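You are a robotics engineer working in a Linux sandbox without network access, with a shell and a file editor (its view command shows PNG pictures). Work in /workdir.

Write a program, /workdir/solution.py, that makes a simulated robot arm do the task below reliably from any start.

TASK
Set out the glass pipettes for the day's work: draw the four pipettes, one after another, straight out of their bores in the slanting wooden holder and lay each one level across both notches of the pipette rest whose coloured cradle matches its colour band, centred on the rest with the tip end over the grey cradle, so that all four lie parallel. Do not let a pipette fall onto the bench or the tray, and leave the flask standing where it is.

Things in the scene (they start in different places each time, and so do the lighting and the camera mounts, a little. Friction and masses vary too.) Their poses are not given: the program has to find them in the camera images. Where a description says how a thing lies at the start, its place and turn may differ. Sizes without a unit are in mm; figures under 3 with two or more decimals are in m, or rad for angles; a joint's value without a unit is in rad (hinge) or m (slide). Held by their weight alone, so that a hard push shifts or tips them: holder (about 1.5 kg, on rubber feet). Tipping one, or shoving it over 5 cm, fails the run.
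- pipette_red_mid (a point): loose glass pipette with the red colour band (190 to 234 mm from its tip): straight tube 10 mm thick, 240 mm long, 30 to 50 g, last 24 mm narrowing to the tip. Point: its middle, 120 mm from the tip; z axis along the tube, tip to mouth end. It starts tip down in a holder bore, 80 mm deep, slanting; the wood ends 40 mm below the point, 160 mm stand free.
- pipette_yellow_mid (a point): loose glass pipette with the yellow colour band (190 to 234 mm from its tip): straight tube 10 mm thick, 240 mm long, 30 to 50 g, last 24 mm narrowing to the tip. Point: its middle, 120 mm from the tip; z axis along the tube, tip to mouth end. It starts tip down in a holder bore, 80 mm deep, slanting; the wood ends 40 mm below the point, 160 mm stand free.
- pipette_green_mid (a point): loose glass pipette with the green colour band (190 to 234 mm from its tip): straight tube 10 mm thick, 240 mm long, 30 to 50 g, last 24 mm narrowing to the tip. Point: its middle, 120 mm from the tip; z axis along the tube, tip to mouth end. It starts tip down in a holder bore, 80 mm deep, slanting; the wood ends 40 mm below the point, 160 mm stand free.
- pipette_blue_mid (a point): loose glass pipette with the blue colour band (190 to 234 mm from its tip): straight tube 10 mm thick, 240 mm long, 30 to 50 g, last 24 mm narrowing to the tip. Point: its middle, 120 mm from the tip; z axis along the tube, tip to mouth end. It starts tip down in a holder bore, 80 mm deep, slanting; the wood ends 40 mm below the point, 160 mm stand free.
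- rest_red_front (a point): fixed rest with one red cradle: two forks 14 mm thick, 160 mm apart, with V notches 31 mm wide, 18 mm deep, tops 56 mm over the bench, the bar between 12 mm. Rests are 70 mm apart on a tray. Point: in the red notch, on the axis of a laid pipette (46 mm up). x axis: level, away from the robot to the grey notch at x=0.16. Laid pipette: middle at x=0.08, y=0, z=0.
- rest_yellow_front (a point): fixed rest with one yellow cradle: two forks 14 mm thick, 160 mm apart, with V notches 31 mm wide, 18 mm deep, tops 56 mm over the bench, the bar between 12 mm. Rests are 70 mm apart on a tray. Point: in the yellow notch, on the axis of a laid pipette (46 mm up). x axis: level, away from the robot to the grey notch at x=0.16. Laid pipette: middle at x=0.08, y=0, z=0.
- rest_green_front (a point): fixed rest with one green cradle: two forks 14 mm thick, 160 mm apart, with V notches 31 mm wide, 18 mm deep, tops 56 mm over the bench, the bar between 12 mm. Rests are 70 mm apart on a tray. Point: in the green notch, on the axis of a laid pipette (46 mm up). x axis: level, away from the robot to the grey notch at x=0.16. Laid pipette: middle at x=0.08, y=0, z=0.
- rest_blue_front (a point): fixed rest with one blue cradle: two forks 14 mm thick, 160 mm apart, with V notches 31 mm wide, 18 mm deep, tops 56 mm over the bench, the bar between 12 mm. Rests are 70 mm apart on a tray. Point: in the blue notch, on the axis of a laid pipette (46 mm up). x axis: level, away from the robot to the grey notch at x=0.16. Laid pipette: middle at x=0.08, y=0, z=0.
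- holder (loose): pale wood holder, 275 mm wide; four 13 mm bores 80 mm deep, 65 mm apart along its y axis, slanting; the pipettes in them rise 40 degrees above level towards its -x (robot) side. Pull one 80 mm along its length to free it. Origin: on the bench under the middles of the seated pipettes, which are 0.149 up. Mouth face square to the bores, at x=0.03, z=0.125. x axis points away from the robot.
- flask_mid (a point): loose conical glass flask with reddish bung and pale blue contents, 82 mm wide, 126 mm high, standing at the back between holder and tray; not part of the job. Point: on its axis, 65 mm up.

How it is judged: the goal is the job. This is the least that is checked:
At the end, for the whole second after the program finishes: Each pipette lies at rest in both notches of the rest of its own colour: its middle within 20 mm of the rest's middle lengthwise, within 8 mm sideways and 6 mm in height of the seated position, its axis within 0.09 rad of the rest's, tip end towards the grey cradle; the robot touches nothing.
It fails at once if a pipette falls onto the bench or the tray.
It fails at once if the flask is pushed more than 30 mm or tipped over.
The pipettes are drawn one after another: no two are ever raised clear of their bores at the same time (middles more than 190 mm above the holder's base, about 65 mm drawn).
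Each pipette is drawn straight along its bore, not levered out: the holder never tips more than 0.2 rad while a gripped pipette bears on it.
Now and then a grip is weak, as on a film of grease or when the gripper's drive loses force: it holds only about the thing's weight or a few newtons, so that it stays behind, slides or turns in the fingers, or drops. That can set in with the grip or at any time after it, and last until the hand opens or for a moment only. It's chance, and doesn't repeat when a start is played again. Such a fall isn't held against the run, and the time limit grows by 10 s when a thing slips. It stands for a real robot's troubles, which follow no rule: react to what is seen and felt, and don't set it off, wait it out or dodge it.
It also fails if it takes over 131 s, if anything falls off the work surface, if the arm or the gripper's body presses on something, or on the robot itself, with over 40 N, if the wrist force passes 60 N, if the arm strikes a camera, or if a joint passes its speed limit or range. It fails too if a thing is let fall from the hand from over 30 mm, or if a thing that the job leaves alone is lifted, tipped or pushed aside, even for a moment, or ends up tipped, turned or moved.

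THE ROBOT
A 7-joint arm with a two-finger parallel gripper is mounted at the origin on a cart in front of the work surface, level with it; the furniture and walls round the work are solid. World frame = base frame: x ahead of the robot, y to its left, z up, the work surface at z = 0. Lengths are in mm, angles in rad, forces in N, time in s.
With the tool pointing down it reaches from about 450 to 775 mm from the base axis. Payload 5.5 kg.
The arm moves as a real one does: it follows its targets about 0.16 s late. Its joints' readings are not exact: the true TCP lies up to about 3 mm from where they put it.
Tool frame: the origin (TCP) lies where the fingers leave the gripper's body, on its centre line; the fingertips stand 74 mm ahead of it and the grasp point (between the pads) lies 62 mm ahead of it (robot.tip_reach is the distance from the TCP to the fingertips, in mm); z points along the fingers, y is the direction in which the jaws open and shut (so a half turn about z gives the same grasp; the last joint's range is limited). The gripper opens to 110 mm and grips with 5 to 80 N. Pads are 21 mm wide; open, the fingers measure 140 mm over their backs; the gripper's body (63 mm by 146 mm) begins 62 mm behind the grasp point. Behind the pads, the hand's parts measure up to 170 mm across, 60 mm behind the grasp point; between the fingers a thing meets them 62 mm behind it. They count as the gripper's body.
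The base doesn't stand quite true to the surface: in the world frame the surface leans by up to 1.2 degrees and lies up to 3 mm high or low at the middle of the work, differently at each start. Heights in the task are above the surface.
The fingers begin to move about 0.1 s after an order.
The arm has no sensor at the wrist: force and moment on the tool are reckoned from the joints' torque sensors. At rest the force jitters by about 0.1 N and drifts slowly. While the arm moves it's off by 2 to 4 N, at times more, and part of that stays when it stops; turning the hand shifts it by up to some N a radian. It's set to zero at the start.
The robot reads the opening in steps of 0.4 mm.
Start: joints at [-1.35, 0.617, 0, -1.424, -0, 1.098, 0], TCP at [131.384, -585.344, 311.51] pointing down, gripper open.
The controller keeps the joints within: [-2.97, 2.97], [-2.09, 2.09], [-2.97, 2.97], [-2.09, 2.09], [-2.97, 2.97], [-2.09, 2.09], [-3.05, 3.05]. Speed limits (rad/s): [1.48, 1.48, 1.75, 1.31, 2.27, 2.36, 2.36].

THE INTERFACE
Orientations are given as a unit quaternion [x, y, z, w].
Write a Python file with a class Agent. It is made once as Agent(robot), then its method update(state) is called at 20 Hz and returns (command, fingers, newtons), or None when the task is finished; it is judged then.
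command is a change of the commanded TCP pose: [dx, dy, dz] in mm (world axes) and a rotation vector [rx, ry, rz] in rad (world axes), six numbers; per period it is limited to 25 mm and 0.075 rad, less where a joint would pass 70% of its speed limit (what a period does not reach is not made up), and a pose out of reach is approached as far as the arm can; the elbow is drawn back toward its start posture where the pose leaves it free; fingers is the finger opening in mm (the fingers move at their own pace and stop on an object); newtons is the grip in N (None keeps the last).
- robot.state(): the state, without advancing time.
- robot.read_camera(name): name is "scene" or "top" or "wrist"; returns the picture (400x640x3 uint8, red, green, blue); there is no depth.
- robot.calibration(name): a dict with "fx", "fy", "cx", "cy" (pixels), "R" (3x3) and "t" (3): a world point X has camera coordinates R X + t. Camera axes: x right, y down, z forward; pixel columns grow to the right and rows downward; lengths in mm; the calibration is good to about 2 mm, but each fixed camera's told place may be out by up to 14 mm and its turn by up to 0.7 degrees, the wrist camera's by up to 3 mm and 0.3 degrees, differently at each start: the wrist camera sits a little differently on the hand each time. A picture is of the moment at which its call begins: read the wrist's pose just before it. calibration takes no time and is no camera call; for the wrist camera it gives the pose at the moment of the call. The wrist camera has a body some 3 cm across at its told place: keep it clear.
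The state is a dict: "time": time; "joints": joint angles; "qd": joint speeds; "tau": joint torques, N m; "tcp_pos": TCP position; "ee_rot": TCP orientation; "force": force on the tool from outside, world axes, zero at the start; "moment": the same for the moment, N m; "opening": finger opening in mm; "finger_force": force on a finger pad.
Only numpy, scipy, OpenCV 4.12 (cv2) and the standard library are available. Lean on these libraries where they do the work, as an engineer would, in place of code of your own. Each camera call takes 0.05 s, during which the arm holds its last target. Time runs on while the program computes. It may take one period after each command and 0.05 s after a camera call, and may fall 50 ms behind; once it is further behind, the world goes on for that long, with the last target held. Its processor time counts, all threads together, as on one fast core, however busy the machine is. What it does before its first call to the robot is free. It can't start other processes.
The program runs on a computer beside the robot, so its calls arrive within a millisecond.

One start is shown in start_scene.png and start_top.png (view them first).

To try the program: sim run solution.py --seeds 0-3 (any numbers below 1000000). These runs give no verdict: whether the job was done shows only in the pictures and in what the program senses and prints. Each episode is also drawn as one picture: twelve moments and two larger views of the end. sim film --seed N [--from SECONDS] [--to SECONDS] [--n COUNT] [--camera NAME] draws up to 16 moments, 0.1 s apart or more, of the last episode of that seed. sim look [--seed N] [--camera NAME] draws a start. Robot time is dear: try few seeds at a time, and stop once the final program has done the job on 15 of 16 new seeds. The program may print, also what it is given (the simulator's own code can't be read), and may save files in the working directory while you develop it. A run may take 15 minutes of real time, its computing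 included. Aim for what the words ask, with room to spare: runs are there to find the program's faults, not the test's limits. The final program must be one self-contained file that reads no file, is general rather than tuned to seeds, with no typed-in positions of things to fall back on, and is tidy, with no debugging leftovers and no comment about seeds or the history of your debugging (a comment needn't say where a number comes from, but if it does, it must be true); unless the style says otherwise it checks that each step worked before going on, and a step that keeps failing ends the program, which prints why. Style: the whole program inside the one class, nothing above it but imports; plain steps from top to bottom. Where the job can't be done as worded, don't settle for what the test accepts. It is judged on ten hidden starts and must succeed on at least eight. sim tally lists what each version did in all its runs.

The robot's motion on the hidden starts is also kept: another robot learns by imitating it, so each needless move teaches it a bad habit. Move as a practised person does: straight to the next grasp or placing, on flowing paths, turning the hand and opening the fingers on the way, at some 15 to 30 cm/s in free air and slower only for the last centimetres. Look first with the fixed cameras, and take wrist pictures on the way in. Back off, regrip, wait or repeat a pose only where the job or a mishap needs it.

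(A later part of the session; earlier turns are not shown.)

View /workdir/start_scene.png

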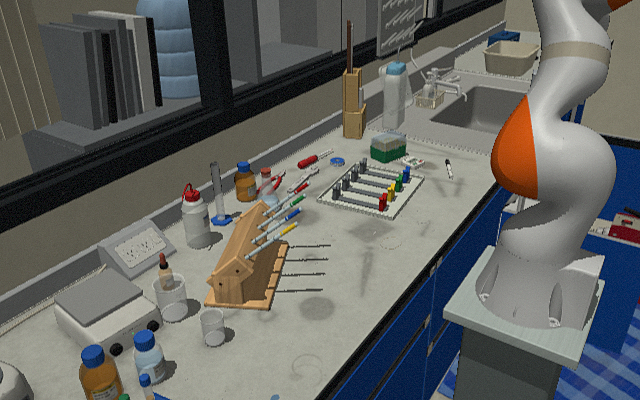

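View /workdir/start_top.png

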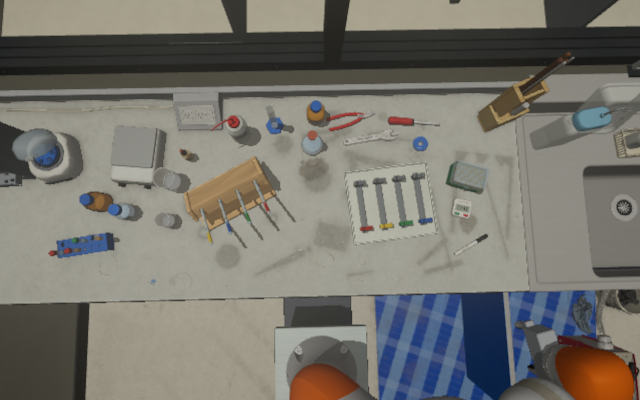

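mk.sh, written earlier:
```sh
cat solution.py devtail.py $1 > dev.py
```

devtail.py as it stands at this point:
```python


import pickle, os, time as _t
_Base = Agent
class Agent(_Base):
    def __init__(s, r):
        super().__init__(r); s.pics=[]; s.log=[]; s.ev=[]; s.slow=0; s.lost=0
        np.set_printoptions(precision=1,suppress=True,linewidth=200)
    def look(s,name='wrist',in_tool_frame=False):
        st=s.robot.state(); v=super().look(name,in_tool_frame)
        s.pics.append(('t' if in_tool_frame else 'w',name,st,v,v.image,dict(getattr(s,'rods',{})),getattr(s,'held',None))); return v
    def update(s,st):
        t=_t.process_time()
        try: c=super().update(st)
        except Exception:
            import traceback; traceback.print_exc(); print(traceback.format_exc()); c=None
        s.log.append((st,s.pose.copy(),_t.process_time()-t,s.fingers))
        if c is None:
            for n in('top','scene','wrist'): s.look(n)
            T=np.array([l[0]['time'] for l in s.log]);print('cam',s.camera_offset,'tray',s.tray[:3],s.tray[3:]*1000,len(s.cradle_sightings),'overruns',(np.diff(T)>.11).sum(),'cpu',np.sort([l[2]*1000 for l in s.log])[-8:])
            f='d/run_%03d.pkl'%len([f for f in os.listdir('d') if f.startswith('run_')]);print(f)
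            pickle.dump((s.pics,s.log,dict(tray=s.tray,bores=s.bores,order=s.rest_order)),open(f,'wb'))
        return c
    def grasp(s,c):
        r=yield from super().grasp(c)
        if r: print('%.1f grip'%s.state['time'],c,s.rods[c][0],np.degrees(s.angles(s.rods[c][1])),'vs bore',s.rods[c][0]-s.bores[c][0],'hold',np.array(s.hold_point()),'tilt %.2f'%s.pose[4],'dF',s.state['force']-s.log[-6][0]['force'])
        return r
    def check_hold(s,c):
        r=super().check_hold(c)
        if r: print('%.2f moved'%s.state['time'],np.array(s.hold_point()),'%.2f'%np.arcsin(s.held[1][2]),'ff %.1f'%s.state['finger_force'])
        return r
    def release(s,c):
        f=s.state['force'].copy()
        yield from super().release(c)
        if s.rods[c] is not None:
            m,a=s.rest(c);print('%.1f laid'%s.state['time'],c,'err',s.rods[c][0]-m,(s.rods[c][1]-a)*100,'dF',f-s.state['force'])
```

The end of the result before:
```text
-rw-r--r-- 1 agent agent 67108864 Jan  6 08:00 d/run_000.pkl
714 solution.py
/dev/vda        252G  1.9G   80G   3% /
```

```bash
cd /workdir; rm d/run_000.pkl; python3 - <<'E'
s=open('devtail.py').read()
s=s.replace("            pickle.dump((s.pics,","""            for p in s.pics: p[3].image=cv2.imencode('.jpg',p[3].image,[1,97,cv2.IMWRITE_JPEG_SAMPLING_FACTOR,cv2.IMWRITE_JPEG_SAMPLING_FACTOR_444])[1]; p[3].free=cv2.imencode('.png',p[3].free)[1]
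            pickle.dump((s.pics,""").replace("v,v.image,dict","v,None,dict")
open('devtail.py','w').write(s)
E
sh mk.sh; sim run dev.py --seeds 1-4
```

```text
seed 1: ran (55.37 s, 0.17 s of it while the program computed)
  peaks (forces smoothed over 0.04 s; joint_speed as a share of its limit): {'wrist_N': 13.52, 'joint_speed': 0.51}
  printed:
    4.9 grip red [590.   91.4 147.3] [-3.6 40.6] vs bore [0. 0. 0.] hold [120.  62.] tilt 0.35 dF [-0.3 -0.   1.9]
    9.2 laid red err [-0.3  0.1 -2.4] [ 0.  -0.1  1.9] dF [-0.5  0.4 -0.5]
    13.1 grip green [594.  156.3 147.7] [-3.4 40.7] vs bore [-0.2  0.   0.3] hold [120.  62.] tilt 0.35 dF [ 0.9 -1.   0.5]
    17.1 laid green err [-0.1 -0.3 -3.4] [ 0.  -0.1  1.4] dF [ 0.4  0.  -0.7]
    20.9 grip yellow [597.3 221.3 147. ] [-3.3 40.7] vs bore [-0.9  0.2 -0.4] hold [120.2  62.4] tilt 0.35 dF [-0.1  0.1  0.8]
    21.45 moved [119.1  62.9] -0.48 ff 20.0
    The yellow pipette: slip on the way.
    21.70 moved [120.   61.7] -0.36 ff 20.0
    23.2 grip yellow [595.4 221.3 149.8] [-3.6 40.6] vs bore [-2.8  0.2  2.4] hold [120.2  62.3] tilt 0.35 dF [ 0.2 -0.3 -0.2]
    27.6 laid yellow err [ 0.5 -0.9 -2.4] [ 0.  -0.1  1.9] dF [ 0.2 -0.3  0. ]
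    31.9 grip blue [600.6 286.2 146.9] [-3.1 40.8] vs bore [-1.6  0.2 -0.6] hold [120.4  62.8] tilt 0.35 dF [ 0.9  0.2 -0. ]
    32.80 moved [123.1  64. ] -0.34 ff 20.0
    The blue pipette: slip on the way.
    36.3 grip blue [599.7 286.1 149.7] [-3.6 40.6] vs bore [-2.5  0.2  2.2] hold [120.4  62.8] tilt 0.35 dF [ 0.1 -0.8 -0.1]
    36.85 moved [119.   64.8] -0.42 ff 20.0
    The blue pipette: slip on the way.
    40.0 grip blue [600.  286.1 149.4] [-3.6 40.6] vs bore [-2.3  0.1  2. ] hold [120.4  62.8] tilt 0.35 dF [ 0.2 -0.9 -0.3]
    40.50 moved [119.9  64.4] -0.49 ff 20.0
    The blue pipette: slip on the way.
    41.10 moved [120.7  63.3] -0.35 ff 20.0
    43.6 grip blue [600.  286.1 149.4] [-3.6 40.6] vs bore [-2.3  0.1  2. ] hold [120.4  62.8] tilt 0.35 dF [ 0.4 -0.9 -0.4]
    44.15 moved [119.4  64.7] -0.46 ff 20.0
    The blue pipette: slip on the way.
    44.75 moved [120.2  63.6] -0.36 ff 20.0
    47.3 grip blue [600.  286.1 149.4] [-3.6 40.6] vs bore [-2.3  0.1  2. ] hold [120.4  62.8] tilt 0.35 dF [ 0.2 -0.9 -0.6]
    47.85 moved [119.4  64.7] -0.46 ff 20.0
    The blue pipette: slip on the way.
    48.45 moved [120.2  63.6] -0.36 ff 20.0
    51.0 grip blue [600.  286.1 149.4] [-3.6 40.6] vs bore [-2.3  0.1  2. ] hold [120.4  62.8] tilt 0.35 dF [ 0.4 -0.8 -0.3]
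    51.50 moved [119.4  64.7] -0.46 ff 20.0
    The blue pipette: slip on the way.
    52.10 moved [120.2  63.6] -0.36 ff 20.0
    Stopped: the blue pipette is not laid after 6 tries
    cam [-0.1 -0.4  1.8] tray [ 463.1 -257.8   37.1] [82.9  0.9] 30 overruns 1 cpu [21.3 21.8 22.2 22.7 22.8 23.9 26.3 55. ]
    d/run_002.pkl
seed 2: ran (38.17 s, 0.12 s of it while the program computed)
  peaks (forces smoothed over 0.04 s; joint_speed as a share of its limit): {'wrist_N': 29.88, 'joint_speed': 0.56}
  printed:
    5.1 grip blue [449.   45.6 146.7] [-23.3  39.9] vs bore [0. 0. 0.] hold [121.3  62.8] tilt 0.35 dF [ 0.7 -0.1 -0.1]
    The blue pipette: shortfall on the way.
    9.6 laid blue err [-0.4 -0.9  1.2] [-0.1  0.6  0.6] dF [ -0.1 -10.7  12.3]
    12.8 grip red [475.7 104.8 147.8] [-23.2  39.8] vs bore [ 1.  -0.5  0. ] hold [120.6  61.2] tilt 0.35 dF [-0.7 -1.3  1.2]
    The red pipette: bump on the way.
    18.6 laid red err [-0.1 -1.1  1.1] [-0.1  0.8  0.6] dF [-0.4 -7.3  9.8]
    21.8 grip yellow [502.3 163.8 148.7] [-23.9  40.7] vs bore [ 1.9 -1.2 -0.1] hold [120.  62.] tilt 0.35 dF [0.5 0.6 1.1]
    26.4 laid yellow err [-0.2 -0.6  1.7] [-0.   0.  -0.3] dF [ 0.3 -5.4  8.1]
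    30.4 grip green [529.1 222.7 150.1] [-23.7  40. ] vs bore [ 3.  -2.   0.2] hold [120.   62.1] tilt 0.35 dF [-1.   0.8  1.7]
    35.5 laid green err [-0.1 -0.6  1.1] [-0.1  0.4  0.6] dF [-9.5 -2.5 27.9]
    All four pipettes are laid.
    cam [-1.1  2.   1.1] tray [ 480.1 -269.8   27. ] [165.5  16.7] 33 overruns 1 cpu [22.3 22.4 22.6 23.4 23.5 24.5 25.5 63.1]
    d/run_003.pkl
seed 3: ran (41.44 s, 0.14 s of it while the program computed)
  peaks (forces smoothed over 0.04 s; joint_speed as a share of its limit): {'wrist_N': 9.65, 'joint_speed': 0.5}
  printed:
    4.7 grip yellow [576.1  48.9 144.6] [-3.8 39.2] vs bore [0. 0. 0.] hold [120.  62.] tilt 0.35 dF [-0.4 -0.6  2.3]
    8.2 laid yellow err [-0.2 -2.   0.6] [ 0.   0.  -0.9] dF [ 0.5 -0.1 -0.2]
    11.3 grip blue [581.5 113.5 145.6] [-3.8 39.3] vs bore [ 1.1 -0.2  0.3] hold [120.  62.] tilt 0.34 dF [-0.1 -0.6  0.3]
    15.3 laid blue err [-0.1 -1.5  0.7] [ 0.   0.  -0.9] dF [-1.1 -4.9  5.8]
    19.1 grip red [586.  178.5 145.9] [-3.8 39.2] vs bore [ 1.3 -0.1 -0.1] hold [120.1  62.1] tilt 0.34 dF [0.2 0.6 1.1]
    23.6 laid red err [-0.1 -1.   0.7] [ 0.   0.  -0.9] dF [-0.3 -3.7  5.2]
    27.8 grip green [590.6 243.5 146.1] [-3.9 39. ] vs bore [ 1.6  0.  -0.5] hold [120.1  62.2] tilt 0.34 dF [ 0.4 -0.   0.4]
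    28.30 moved [118.9  62.8] -0.49 ff 20.0
    The green pipette: slip on the way.
    28.55 moved [120.   61.3] -0.34 ff 20.0
    29.9 grip green [585.8 243.7 149.2] [-3.8 39.2] vs bore [-3.1  0.2  2.6] hold [119.9  62.2] tilt 0.34 dF [ 0.4 -0.5  0.5]
    30.50 moved [122.6  59.2] -0.27 ff 20.0
    The green pipette: slip on the way.
    30.75 moved [121.5  60.5] -0.35 ff 20.0
    32.1 grip green [585.8 243.7 149.2] [-3.8 39.2] vs bore [-3.2  0.2  2.6] hold [120.1  62.1] tilt 0.34 dF [ 0.3 -0.  -0.3]
    32.70 moved [122.6  58.7] -0.25 ff 20.0
    The green pipette: slip on the way.
    32.95 moved [121.3  60.4] -0.35 ff 20.0
    34.4 grip green [586.  243.7 149.1] [-3.8 39.2] vs bore [-3.   0.2  2.4] hold [120.1  62.1] tilt 0.34 dF [ 0.3 -0.1 -0. ]
    34.95 moved [80.3 62. ] -0.34 ff 20.0
    The green pipette: slip on the way.
    38.7 laid green err [-0.1 -2.   0.1] [-0.  0. -0.] dF [-1.9 -6.2  3.7]
    All four pipettes are laid.
    cam [1.2 1.6 2.6] tray [ 435.2 -224.6   27.5] [29.9 10.5] 27 overruns 1 cpu [21.  21.4 21.4 22.6 23.3 23.9 26.8 67.6]
    d/run_000.pkl
seed 4: ran (38.47 s, 0.12 s of it while the program computed)
  peaks (forces smoothed over 0.04 s; joint_speed as a share of its limit): {'wrist_N': 5.49, 'joint_speed': 0.59}
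  printed:
    4.8 grip yellow [507.6  78.3 151.6] [-10.7  40.3] vs bore [0. 0. 0.] hold [120.1  62. ] tilt 0.50 dF [0.1 0.4 1.3]
    8.2 laid yellow err [-0.1 -1.9 -3.8] [ 0. -0.  1.] dF [-0.2 -0.1 -0.6]
    11.4 grip red [519.9 142.1 151.5] [-10.5  40.6] vs bore [ 0.2 -0.1 -0.4] hold [120.  62.] tilt 0.35 dF [-1.   0.8  1.7]
    15.7 laid red err [-0.4 -1.4 -2.3] [ 0.  -0.1  1.9] dF [-0.4  0.5 -0.1]
    19.6 grip green [531.4 205.8 151.1] [-10.8  40.7] vs bore [-0.4 -0.3 -1.1] hold [120.2  62.1] tilt 0.35 dF [0.3 0.3 1.1]
    The green pipette: shortfall on the way.
    24.4 laid green err [-0.1 -1.9 -3.3] [ 0.  -0.   1.4] dF [ 0.3 -1.5  0.4]
    28.4 grip blue [542.9 270.1 150. ] [-10.6  40.5] vs bore [-1.   0.2 -2.5] hold [120.  62.] tilt 0.35 dF [0.9 0.3 0.4]
    28.95 moved [122.2  58.9] -0.18 ff 20.0
    The blue pipette: slip on the way.
    29.25 moved [119.5  62.6] -0.32 ff 20.0
    30.8 grip blue [541.  270.5 155. ] [-10.7  40.3] vs bore [-2.9  0.5  2.5] hold [120.   61.9] tilt 0.35 dF [ 0.7 -0.  -0.3]
    35.8 laid blue err [ 0.5 -1.4 -2.8] [ 0.  -0.   0.6] dF [-1.2 -3.3  3.4]
    All four pipettes are laid.
    cam [ 1.4  1.6 -1. ] tray [ 385.9 -288.4   41.8] [-5.8  4.8] 26 overruns 1 cpu [19.5 20.2 20.6 20.9 22.2 22.3 23.  63.8]
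    d/run_001.pkl
seed 1 drawn, picture: /workdir/pics/film_14_1.png
seed 2 drawn, picture: /workdir/pics/film_14_2.png
seed 3 drawn, picture: /workdir/pics/film_14_3.png
seed 4 drawn, picture: /workdir/pics/film_14_4.png
4 run
```

```bash
cd /workdir; cat > ut.py <<'E'
import pickle,numpy as np,cv2,importlib,solution
np.set_printoptions(precision=1,suppress=True,linewidth=220)
def load(n):
    pics,log,info=pickle.load(open('d/run_%03d.pkl'%n,'rb'))
    for p in pics: p[3].image=cv2.imdecode(p[3].image,1);p[3].free=cv2.imdecode(p[3].free,0)
    return pics,log,info
A=solution.Agent(None)
def sheet(L,c=3):
    while len(L)%c:L.append(L[0]*0)
    cv2.imwrite('d/sheet.png',np.vstack([np.hstack(L[i:i+c]) for i in range(0,len(L),c)]))
def at(pics,t): return min(pics,key=lambda p:abs(p[2]['time']-t))
E
cat > a3.py <<'E'
from ut import *
L=[]
for n,c,ts in[(2,'blue',[32.75,36.8,40.45]),(0,'green',[28.25,30.45,34.6,34.9]),(1,'blue',[28.9])]:
    pics,log,info=load(n)
    for t in ts:
        p=at(pics,t);v=p[3];h=p[6]
        ln=A.trace(v,h,c,4);im=v.image[...,::-1].copy()
        print(t,ln.along[ln.rings]+120,ln.strength*10,[(ln.along[i]+120,e) for i,e in ln.edges])
        for i in ln.rings:cv2.circle(im,tuple((ln.pixels[i]+[20,0]).astype(int)),2,(0,0,255),-1)
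        for s in A.RINGS:
            e=A.landmark_errors(h,[(v,s,np.zeros(2))])[0];cv2.circle(im,tuple((e-[20,0]).astype(int)),2,(255,0,0),-1)
        L.append(cv2.resize(im[:340,230:400],None,fx=2.6,fy=2.6))
sheet(L,4)
pics,log,info=load(3)
for st,p,_,f in log:
    if 5<st['time']<9.7 and int(st['time']*20+.5)%2==0:
        A.robot=type('r',(),{'state':lambda s:st})();print('%.2f'%st['time'],p*[1,1,1,100,100],(p-A.measured_pose())*[1,1,1,100,100],round(A.wrist_span(p)),st['qd']*10,st['joints']*10,st['force'])
E
python3 a3.py
```

View /workdir/d/sheet.png

```text
32.75 [ 24.5  45.5  87.  128. ] [ 5.7 10.  10.  10. ] []
36.8 [ 51.   90.5 131.5] [10. 10. 10.] []
40.45 [ 51.5  89.5 130.5] [10. 10. 10.] []
28.25 [ 52.5  90.5 132. ] [10. 10. 10.] []
30.45 [ 45.  89. 131.] [ 6.7 10.  10. ] []
34.6 [ 68.5  90.  131.5] [10. 10. 10.] []
34.9 [ 90.  131.5] [10. 10.] []
28.9 [ 44.5  90.5 131.5] [10. 10. 10.] []
5.10 [447.4  46.4 148.1 -40.6  34.9] [-1.   0.4 -0.1  0.   0.3] 535 [ 0.3 -0.  -0.4  0.   0.3  0.1 -0.2] [ -1.1   6.6   1.7 -17.2   0.5  10.8   4.2] [3.2 2.4 2.1]
5.20 [444.8  47.5 150.5 -40.6  34.9] [-3.6  1.5  2.3  0.   0.3] 532 [ 0.2 -0.1 -0.3 -0.   0.2  0.  -0.1] [ -1.1   6.6   1.7 -17.2   0.5  10.8   4.2] [2.9 2.6 1.9]
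5.30 [436.8  50.9 157.8 -40.6  34.9] [-10.4   4.5   8.5   0.    0.3] 525 [ 0.3 -0.8 -0.2 -0.7  0.3  0.1  0. ] [ -1.1   6.6   1.7 -17.2   0.5  10.8   4.2] [ 2.9  2.1 -0.2]
5.50 [419.   58.6 173.9 -40.6  34.9] [-18.4   7.8  15.6   0.    0.3] 510 [ 0.4 -2.2  0.1 -2.   0.5  0.2  0.4] [ -1.    6.3   1.7 -17.5   0.6  10.8   4.2] [ 1.6  0.1 -2.4]
5.60 [409.4  62.7 182.7 -40.6  34.9] [-19.3   8.2  16.4   0.    0.3] 502 [ 0.6 -3.2  0.2 -2.6  0.7  0.4  0.5] [ -0.9   6.    1.7 -17.8   0.7  10.8   4.3] [ 1.5  0.8 -2.4]
5.80 [391.6  70.3 198.8 -40.6  34.9] [-19.5   8.2  16.5   0.    0.3] 488 [ 0.5 -2.7  0.1 -2.1  0.6  0.5  0.5] [ -0.8   5.4   1.7 -18.2   0.8  10.9   4.4] [ 1.3  0.3 -1.6]
5.90 [380.1  75.1 209.7 -40.6  34.8] [-21.5   8.9  18.8   0.1   0.2] 479 [ 0.7 -3.4  0.3 -2.5  0.8  0.7  0.7] [ -0.8   5.1   1.7 -18.5   0.9  11.    4.4] [-0.5  2.6 -1.5]
6.10 [385.3  54.6 241.3 -35.9  29.1] [  2.7 -18.9  31.3   4.5  -5.2] 481 [ 0.3 -3.9  0.1 -1.8  0.1  1.5 -0.1] [ -0.6   4.4   1.8 -18.9   1.   11.2   4.5] [ 0.6  3.5 -5.4]
6.20 [400.7  35.1 252.3 -32.6  25.1] [ 20.8 -33.   26.9   6.   -7.1] 490 [-0.8 -4.  -0.7  0.4 -1.8  2.  -2.7] [ -0.7   4.    1.7 -19.    0.9  11.4   4.4] [-1.   3.4 -1.6]
6.40 [429.1  -5.1 262.6 -25.5  16.4] [ 31.1 -44.4  12.2   7.8  -9.2] 502 [-1.6 -1.  -1.1  2.  -2.2  0.1 -4.4] [ -0.9   3.5   1.5 -18.7   0.5  11.6   3.7] [-1.9  4.6 -0.5]
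6.50 [443.5 -28.1 264.4 -21.2  11.2] [ 31.  -47.4   6.6   8.4 -10. ] 506 [-2.4 -0.6 -1.4  2.  -2.7 -1.7 -6.4] [ -1.1   3.5   1.4 -18.5   0.2  11.5   3.1] [-1.5  1.8 -0.5]
6.70 [469.1 -71.4 263.8 -12.9   1. ] [ 29.2 -49.2  -1.    9.2 -10.9] 509 [-2.5 -0.1 -0.9  0.8 -1.4 -3.5 -6.6] [ -1.6   3.4   1.2 -18.2  -0.2  11.    1.8] [-0.2  3.8 -1.4]
6.80 [482.4 -95.1 262.   -8.3  -4.6] [ 28.5 -50.3  -3.4   9.5 -11.2] 510 [-3.6  0.2 -1.   0.6 -0.9 -5.2 -8.7] [ -1.9   3.4   1.1 -18.1  -0.3  10.6   1. ] [ 0.4  2.4 -0.9]
7.00 [ 506.3 -139.   255.7    0.2  -15. ] [ 27.3 -50.2  -7.9   9.6 -11.4] 513 [-3.9  0.7 -0.1  0.4  0.8 -5.1 -8.6] [ -2.6   3.5   1.  -18.   -0.3   9.5  -0.6] [-1.9  3.5  0.9]
7.10 [ 518.9 -162.1  248.9    4.8  -20.6] [ 26.8 -50.4 -12.    9.5 -11.4] 516 [ -5.5   1.4   0.4   0.6   2.2  -6.5 -11.4] [ -3.1   3.6   1.  -18.   -0.2   8.9  -1.7] [-2.   2.9  0.4]
7.30 [ 539.8 -200.6  224.8   12.3  -29.8] [ 24.2 -45.3 -26.6   8.6 -10.3] 522 [ -5.4   2.4   1.7   0.7   3.2  -5.2 -10.1] [ -4.2   4.    1.2 -17.9   0.4   7.8  -3.8] [-1.4  4.1  1.5]
7.40 [ 547.7 -215.   203.3   15.1  -33.2] [ 20.3 -39.2 -38.1   7.2  -8.7] 523 [ -6.9   4.1   2.9   1.    4.3  -6.5 -12.2] [ -4.9   4.3   1.4 -17.8   0.8   7.2  -5. ] [-1.4  3.5  2.4]
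7.60 [ 551.7 -222.3  154.2   16.5  -35. ] [  7.2 -13.6 -54.9   2.5  -2.8] 520 [-3.8  4.4  2.2  0.2  2.1 -5.4 -6.6] [ -6.    5.2   1.9 -17.6   1.4   6.   -6.9] [-0.7  1.8  4.3]
7.70 [ 551.7 -222.3  127.    16.5  -35. ] [  2.9  -5.5 -58.1   1.   -0.9] 518 [-2.   5.4  1.3 -0.6  1.1 -6.2 -4.2] [ -6.3   5.7   2.1 -17.7   1.6   5.4  -7.4] [0.  0.3 0.1]
7.90 [ 551.7 -222.3   83.    16.5  -35. ] [  1.   -1.6 -52.3   0.3  -0. ] 518 [-0.3  4.4  0.3 -0.3  0.1 -4.7 -1.4] [ -6.4   6.6   2.2 -17.8   1.7   4.4  -7.9] [-1.8  0.7  2.5]
8.00 [ 551.7 -222.3   67.9   16.5  -35. ] [  0.8  -1.3 -42.5   0.2   0.1] 519 [-0.2  4.9  0.3 -0.1 -0.  -4.7 -1.3] [ -6.5   7.1   2.3 -17.8   1.7   3.9  -8.1] [-0.2  1.4 -0.3]
8.20 [ 551.7 -222.3   50.4   16.5  -35. ] [  1.2  -1.5 -24.2   0.2   0. ] 520 [-0.1  2.5  0.2  0.2 -0.1 -2.3 -0.6] [ -6.5   7.8   2.3 -17.8   1.7   3.2  -8.2] [-0.7  2.5  0.2]
8.30 [ 551.7 -222.3   44.6   16.5  -35. ] [  1.1  -1.5 -18.5   0.2   0. ] 521 [-0.1  2.2  0.1  0.2 -0.2 -1.9 -0.4] [ -6.5   8.1   2.3 -17.8   1.7   3.   -8.3] [-1.2  3.2 -0.7]
8.40 [ 551.7 -222.3   40.6   16.5  -35. ] [  1.2  -1.5 -13.5   0.2   0.1] 521 [-0.1  1.6  0.1  0.2 -0.2 -1.3 -0.3] [ -6.5   8.3   2.4 -17.7   1.6   2.8  -8.3] [-0.6  2.2  0.4]
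8.50 [ 551.7 -222.3   39.3   16.5  -35. ] [ 1.2 -1.5 -8.4  0.2  0. ] 522 [-0.1  1.1  0.1  0.2 -0.2 -0.9 -0.2] [ -6.5   8.4   2.4 -17.7   1.6   2.7  -8.3] [ 0.1  0.9 -0. ]
8.60 [ 551.7 -222.3   39.3   16.5  -35. ] [ 1.2 -1.6 -4.4  0.2  0. ] 522 [-0.1  0.6  0.1  0.1 -0.1 -0.4 -0. ] [ -6.5   8.5   2.4 -17.7   1.6   2.6  -8.3] [-1.   0.9 -0.5]
8.70 [ 551.7 -222.3   39.3   16.5  -35. ] [ 0.9 -1.  -3.1  0.3  0.1] 522 [-0.   0.2  0.   0.1 -0.1 -0.2  0. ] [ -6.6   8.5   2.4 -17.7   1.6   2.6  -8.3] [-1.6 -4.4  6.9]
8.80 [ 551.7 -222.3   39.3   16.5  -35. ] [ 0.8 -0.8 -2.7  0.3  0.2] 522 [-0.   0.   0.   0.  -0.1 -0.1  0.1] [ -6.6   8.5   2.4 -17.7   1.6   2.6  -8.3] [-1.2 -5.6  7.8]
8.90 [ 551.7 -222.3   39.3   16.5  -35. ] [ 0.8 -0.8 -2.6  0.3  0.2] 522 [-0.   0.   0.  -0.  -0.1 -0.   0.1] [ -6.6   8.5   2.4 -17.7   1.6   2.6  -8.3] [-0.8 -5.6  7.8]
9.00 [ 551.7 -222.3   39.3   16.5  -35. ] [ 0.8 -0.7 -2.6  0.3  0.2] 522 [-0.   0.   0.   0.  -0.1  0.   0.1] [ -6.6   8.5   2.4 -17.7   1.6   2.6  -8.3] [-1.  -5.6  8.4]
9.10 [ 551.4 -222.    40.4   16.4  -35.1] [ 0.4 -0.4 -1.5  0.1  0.1] 521 [-0.  -0.   0.  -0.  -0.1 -0.   0.1] [ -6.6   8.5   2.4 -17.7   1.6   2.6  -8.3] [-1.  -5.5  8.4]
9.20 [ 551.7 -222.3   39.3   16.5  -35. ] [ 0.8 -0.7 -2.6  0.3  0.2] 522 [-0.   0.   0.   0.  -0.1 -0.   0. ] [ -6.6   8.5   2.4 -17.7   1.6   2.6  -8.3] [-1.4 -5.5  8.6]
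9.30 [ 551.7 -222.3   39.3   16.5  -35. ] [ 0.4 -0.3 -1.8  0.2  0.1] 522 [ 0.   0.4 -0.1  0.3 -0.2 -0.  -0. ] [ -6.6   8.6   2.4 -17.7   1.5   2.6  -8.3] [-1.8 -8.4 11.4]
9.40 [ 551.7 -222.3   39.3   16.5  -35. ] [-0.   0.3 -0.8  0.1  0.1] 522 [-0.   0.2 -0.   0.2 -0.1 -0.   0. ] [ -6.6   8.6   2.4 -17.6   1.5   2.6  -8.3] [-2.3 -9.4 13.6]
9.50 [ 551.7 -222.3   39.3   16.5  -35. ] [-0.2  0.6 -0.4  0.   0.1] 522 [-0.   0.1  0.   0.  -0.1 -0.   0. ] [ -6.6   8.6   2.4 -17.6   1.5   2.6  -8.3] [ -2.6 -10.7  14.8]
9.60 [ 551.7 -222.3   41.7   16.5  -35. ] [ 0.4 -0.7  2.7 -0.  -0.1] 521 [-0.   0.   0.   0.  -0.1  0.   0.1] [ -6.6   8.6   2.4 -17.6   1.5   2.6  -8.3] [-2.2  1.2  1.3]
```

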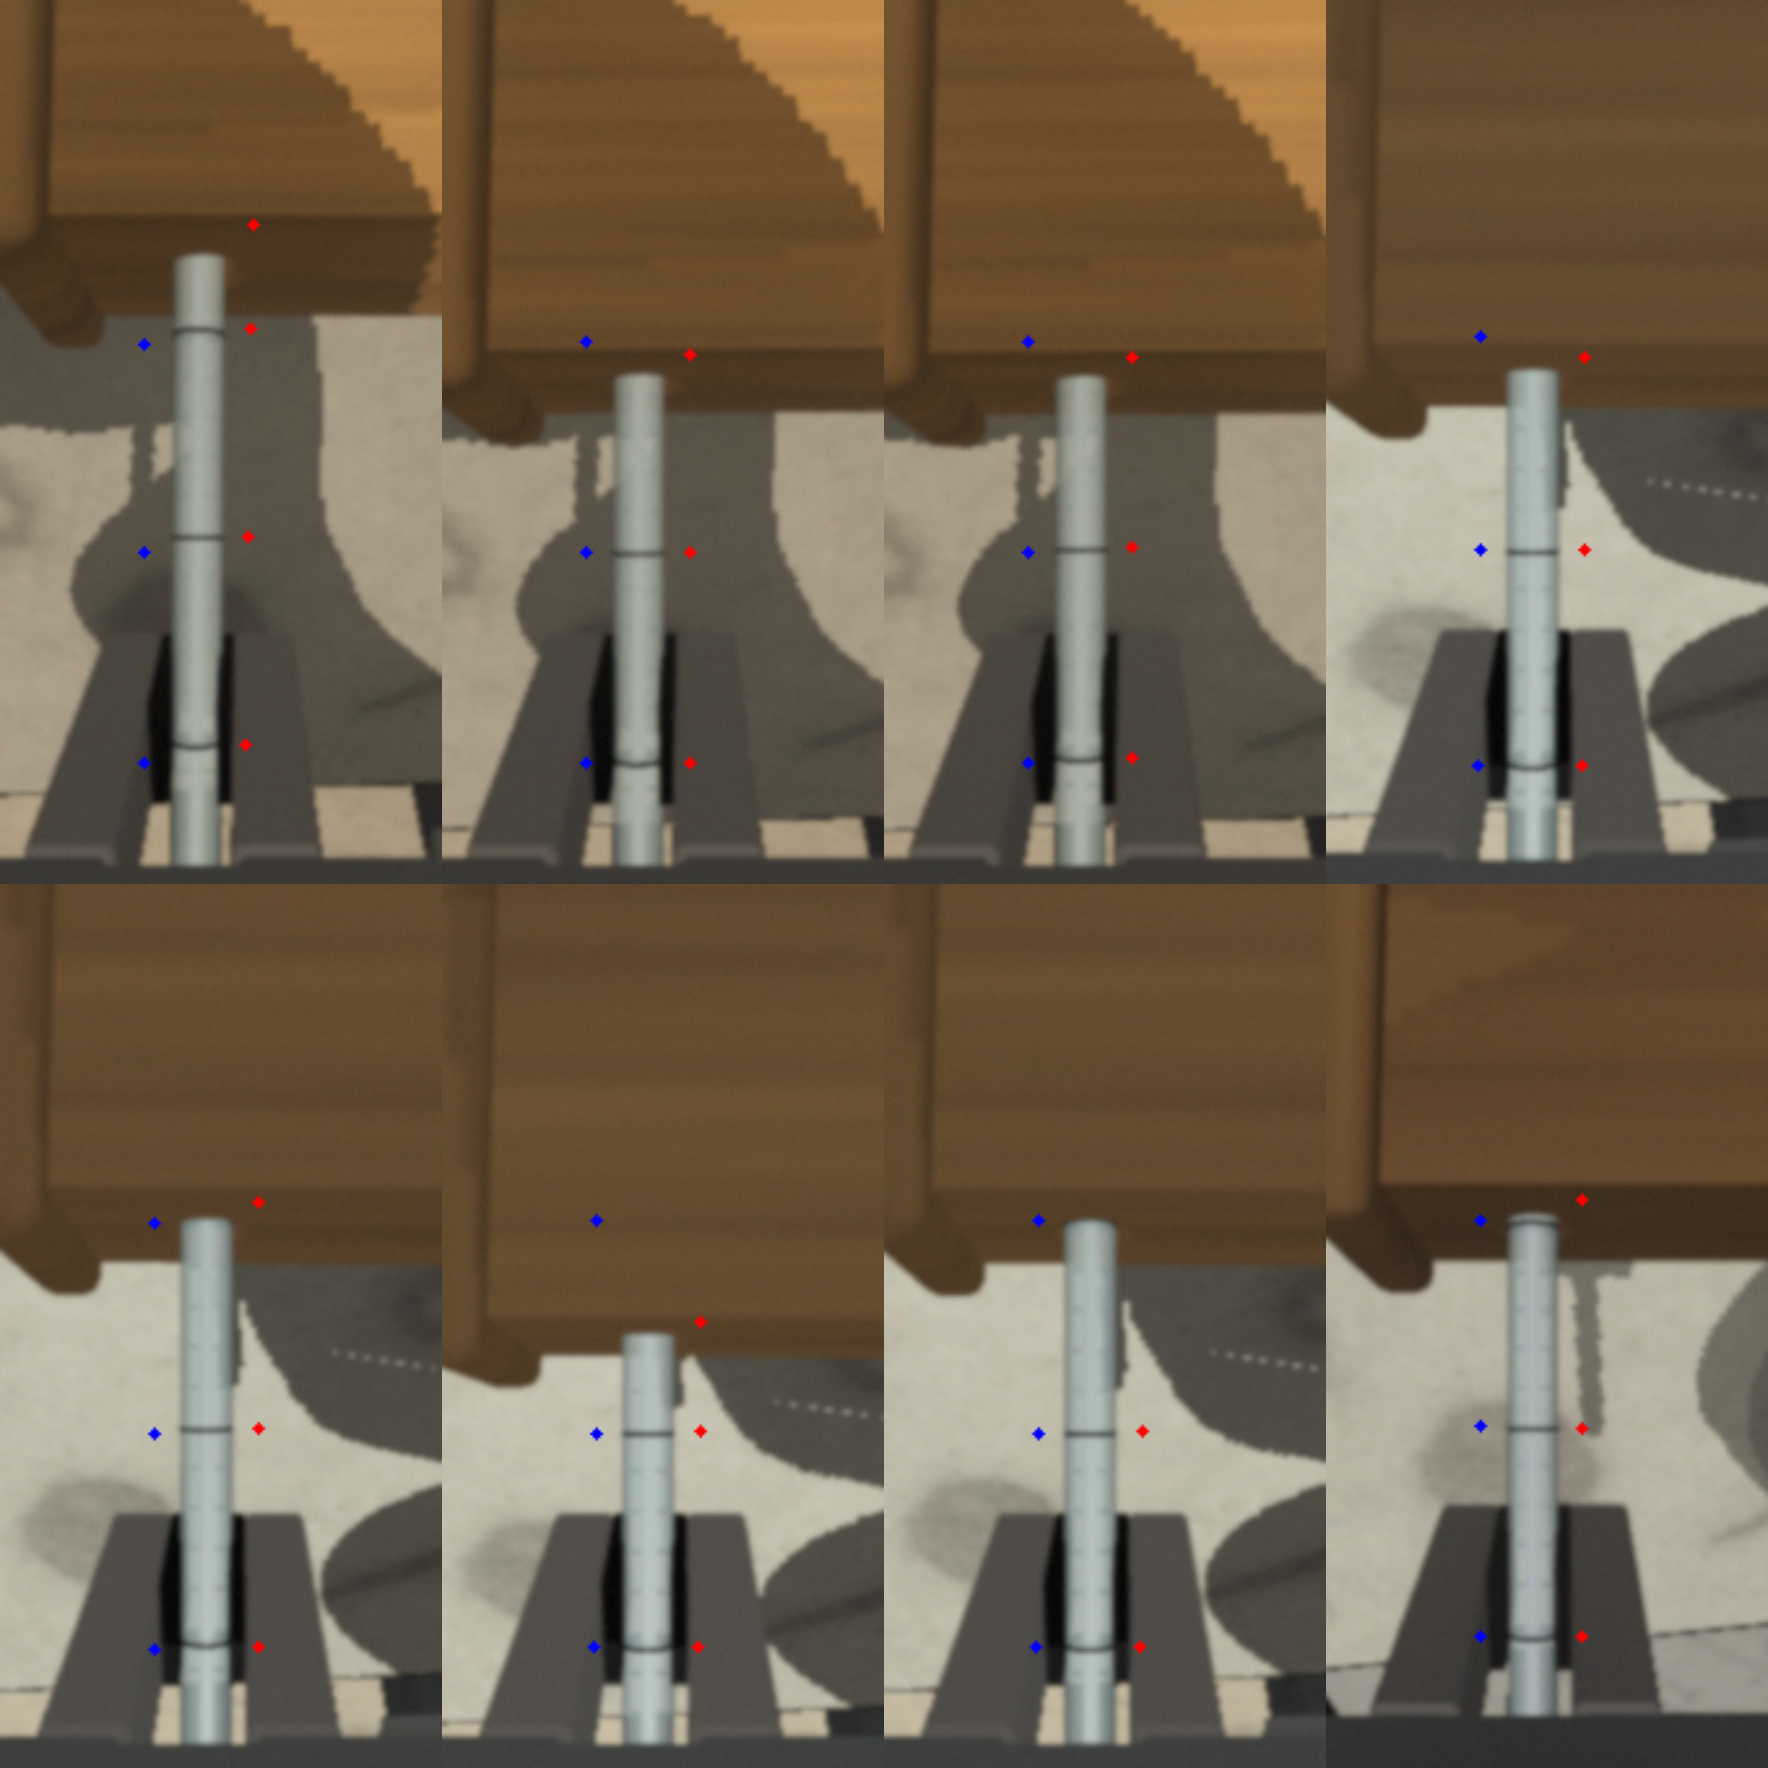

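```bash
cd /workdir; cat > a4.py <<'E'
from ut import *
from scipy.optimize import minimize
L=[]
pics,log,info=load(0)
A.rest_order=info['order'];tr=info['tray']
for p in pics[2:]:
    if p[0]=='w' and p[1]=='wrist' and p[2]['time']<19:
        v=p[3];u=A.project(v,A.cradle(A.rest_order[0],tr)).astype(int)
        if 40<u[0]<600 and 40<u[1]<290: L.append(cv2.resize(v.image[u[1]-40:u[1]+40,u[0]-40:u[0]+40,::-1],None,fx=4,fy=4,interpolation=cv2.INTER_CUBIC))
for p in pics[2:]:
    if p[0]=='t' and 7<p[2]['time']<8: L.append(cv2.resize(p[3].image[10:330,100:420,::-1],None,fx=1,fy=1))
sheet(L,5)
for n in range(4):
    pics,log,info=load(n)
    for p in [q for q in pics if q[0]=='t'][1::14]:
        v=p[3];h=p[6];u=A.project(v,h[0]-45*h[1]).astype(int);f=lambda c:np.log((c[1:]+10)/(c[0]+10))*100
        c=v.image[u[1]-3:u[1]+3,u[0]-4:u[0]+4].mean((0,1));b=v.image[u[1]-3:u[1]+3,u[0]-25:u[0]-17].mean((0,1));m=np.median(v.image[:320:4,::4].reshape(-1,3),0)
        print(n,c,f(c),'bg',f(b),'med',f(m))
E
python3 a4.py
```

View /workdir/d/sheet.png

```text
0 [103.1  77.1  47.1] [-26.1 -68.3] bg [-25.  -66.1] med [-10.  -48.9]
0 [158.  170.  166.5] [6.9 4.9] bg [ -1.5 -10.7] med [ -3.8 -14. ]
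0 [147.1 159.8 156.5] [7.8 5.8] bg [ -1.9 -11.9] med [ -4.3 -15. ]
0 [165.7 178.8 174.9] [7.2 5.1] bg [ -1.3 -10.9] med [-10.3 -19.6]
0 [148.9 160.5 156.9] [7.1 5. ] bg [-3.6 -8.9] med [ -6.  -16.4]
1 [121.6  88.6  55.6] [-28.9 -69.6] bg [-28.9 -69.7] med [ -5.  -36.8]
1 [162.4 170.8 170.2] [4.7 4.4] bg [ -2.9 -12. ] med [-2.7 -9.9]
1 [159.  164.  165.8] [2.9 3.9] bg [ -2.7 -11.5] med [-11.2 -18.5]
1 [167.8 175.9 175.1] [4.5 4. ] bg [ -2.4 -11.3] med [ -4.7 -15.4]
2 [107.4  76.8  44.2] [-30.3 -77.3] bg [-29.9 -77.8] med [ -8.5 -43.3]
2 [164.5 169.5 158.5] [ 2.8 -3.5] bg [ -6.2 -19.9] med [-16.6 -62.5]
2 [94.  75.5 54.4] [-19.6 -47.9] bg [-28.5 -70.8] med [-20.8 -71.6]
2 [159.6 164.8 153.8] [ 3.  -3.5] bg [ -6.1 -19.6] med [-15.7 -28.8]
2 [117.3 108.8  92.7] [ -6.9 -21.4] bg [-28.3 -68.7] med [-19.5 -65.4]
3 [108.6  79.5  46.2] [-28.1 -74.7] bg [-28.4 -75.4] med [-23.9 -65.6]
3 [148.3 158.3 155.6] [6.1 4.5] bg [ -2.8 -12.4] med [-22.2 -52.8]
3 [132.1 141.1 139.2] [6.1 4.8] bg [ -2.2 -11.9] med [ -3.5 -14.6]
3 [139.6 150.  147.3] [6.7 5. ] bg [ -3.3 -13.1] med [ -6.9 -17.3]
```

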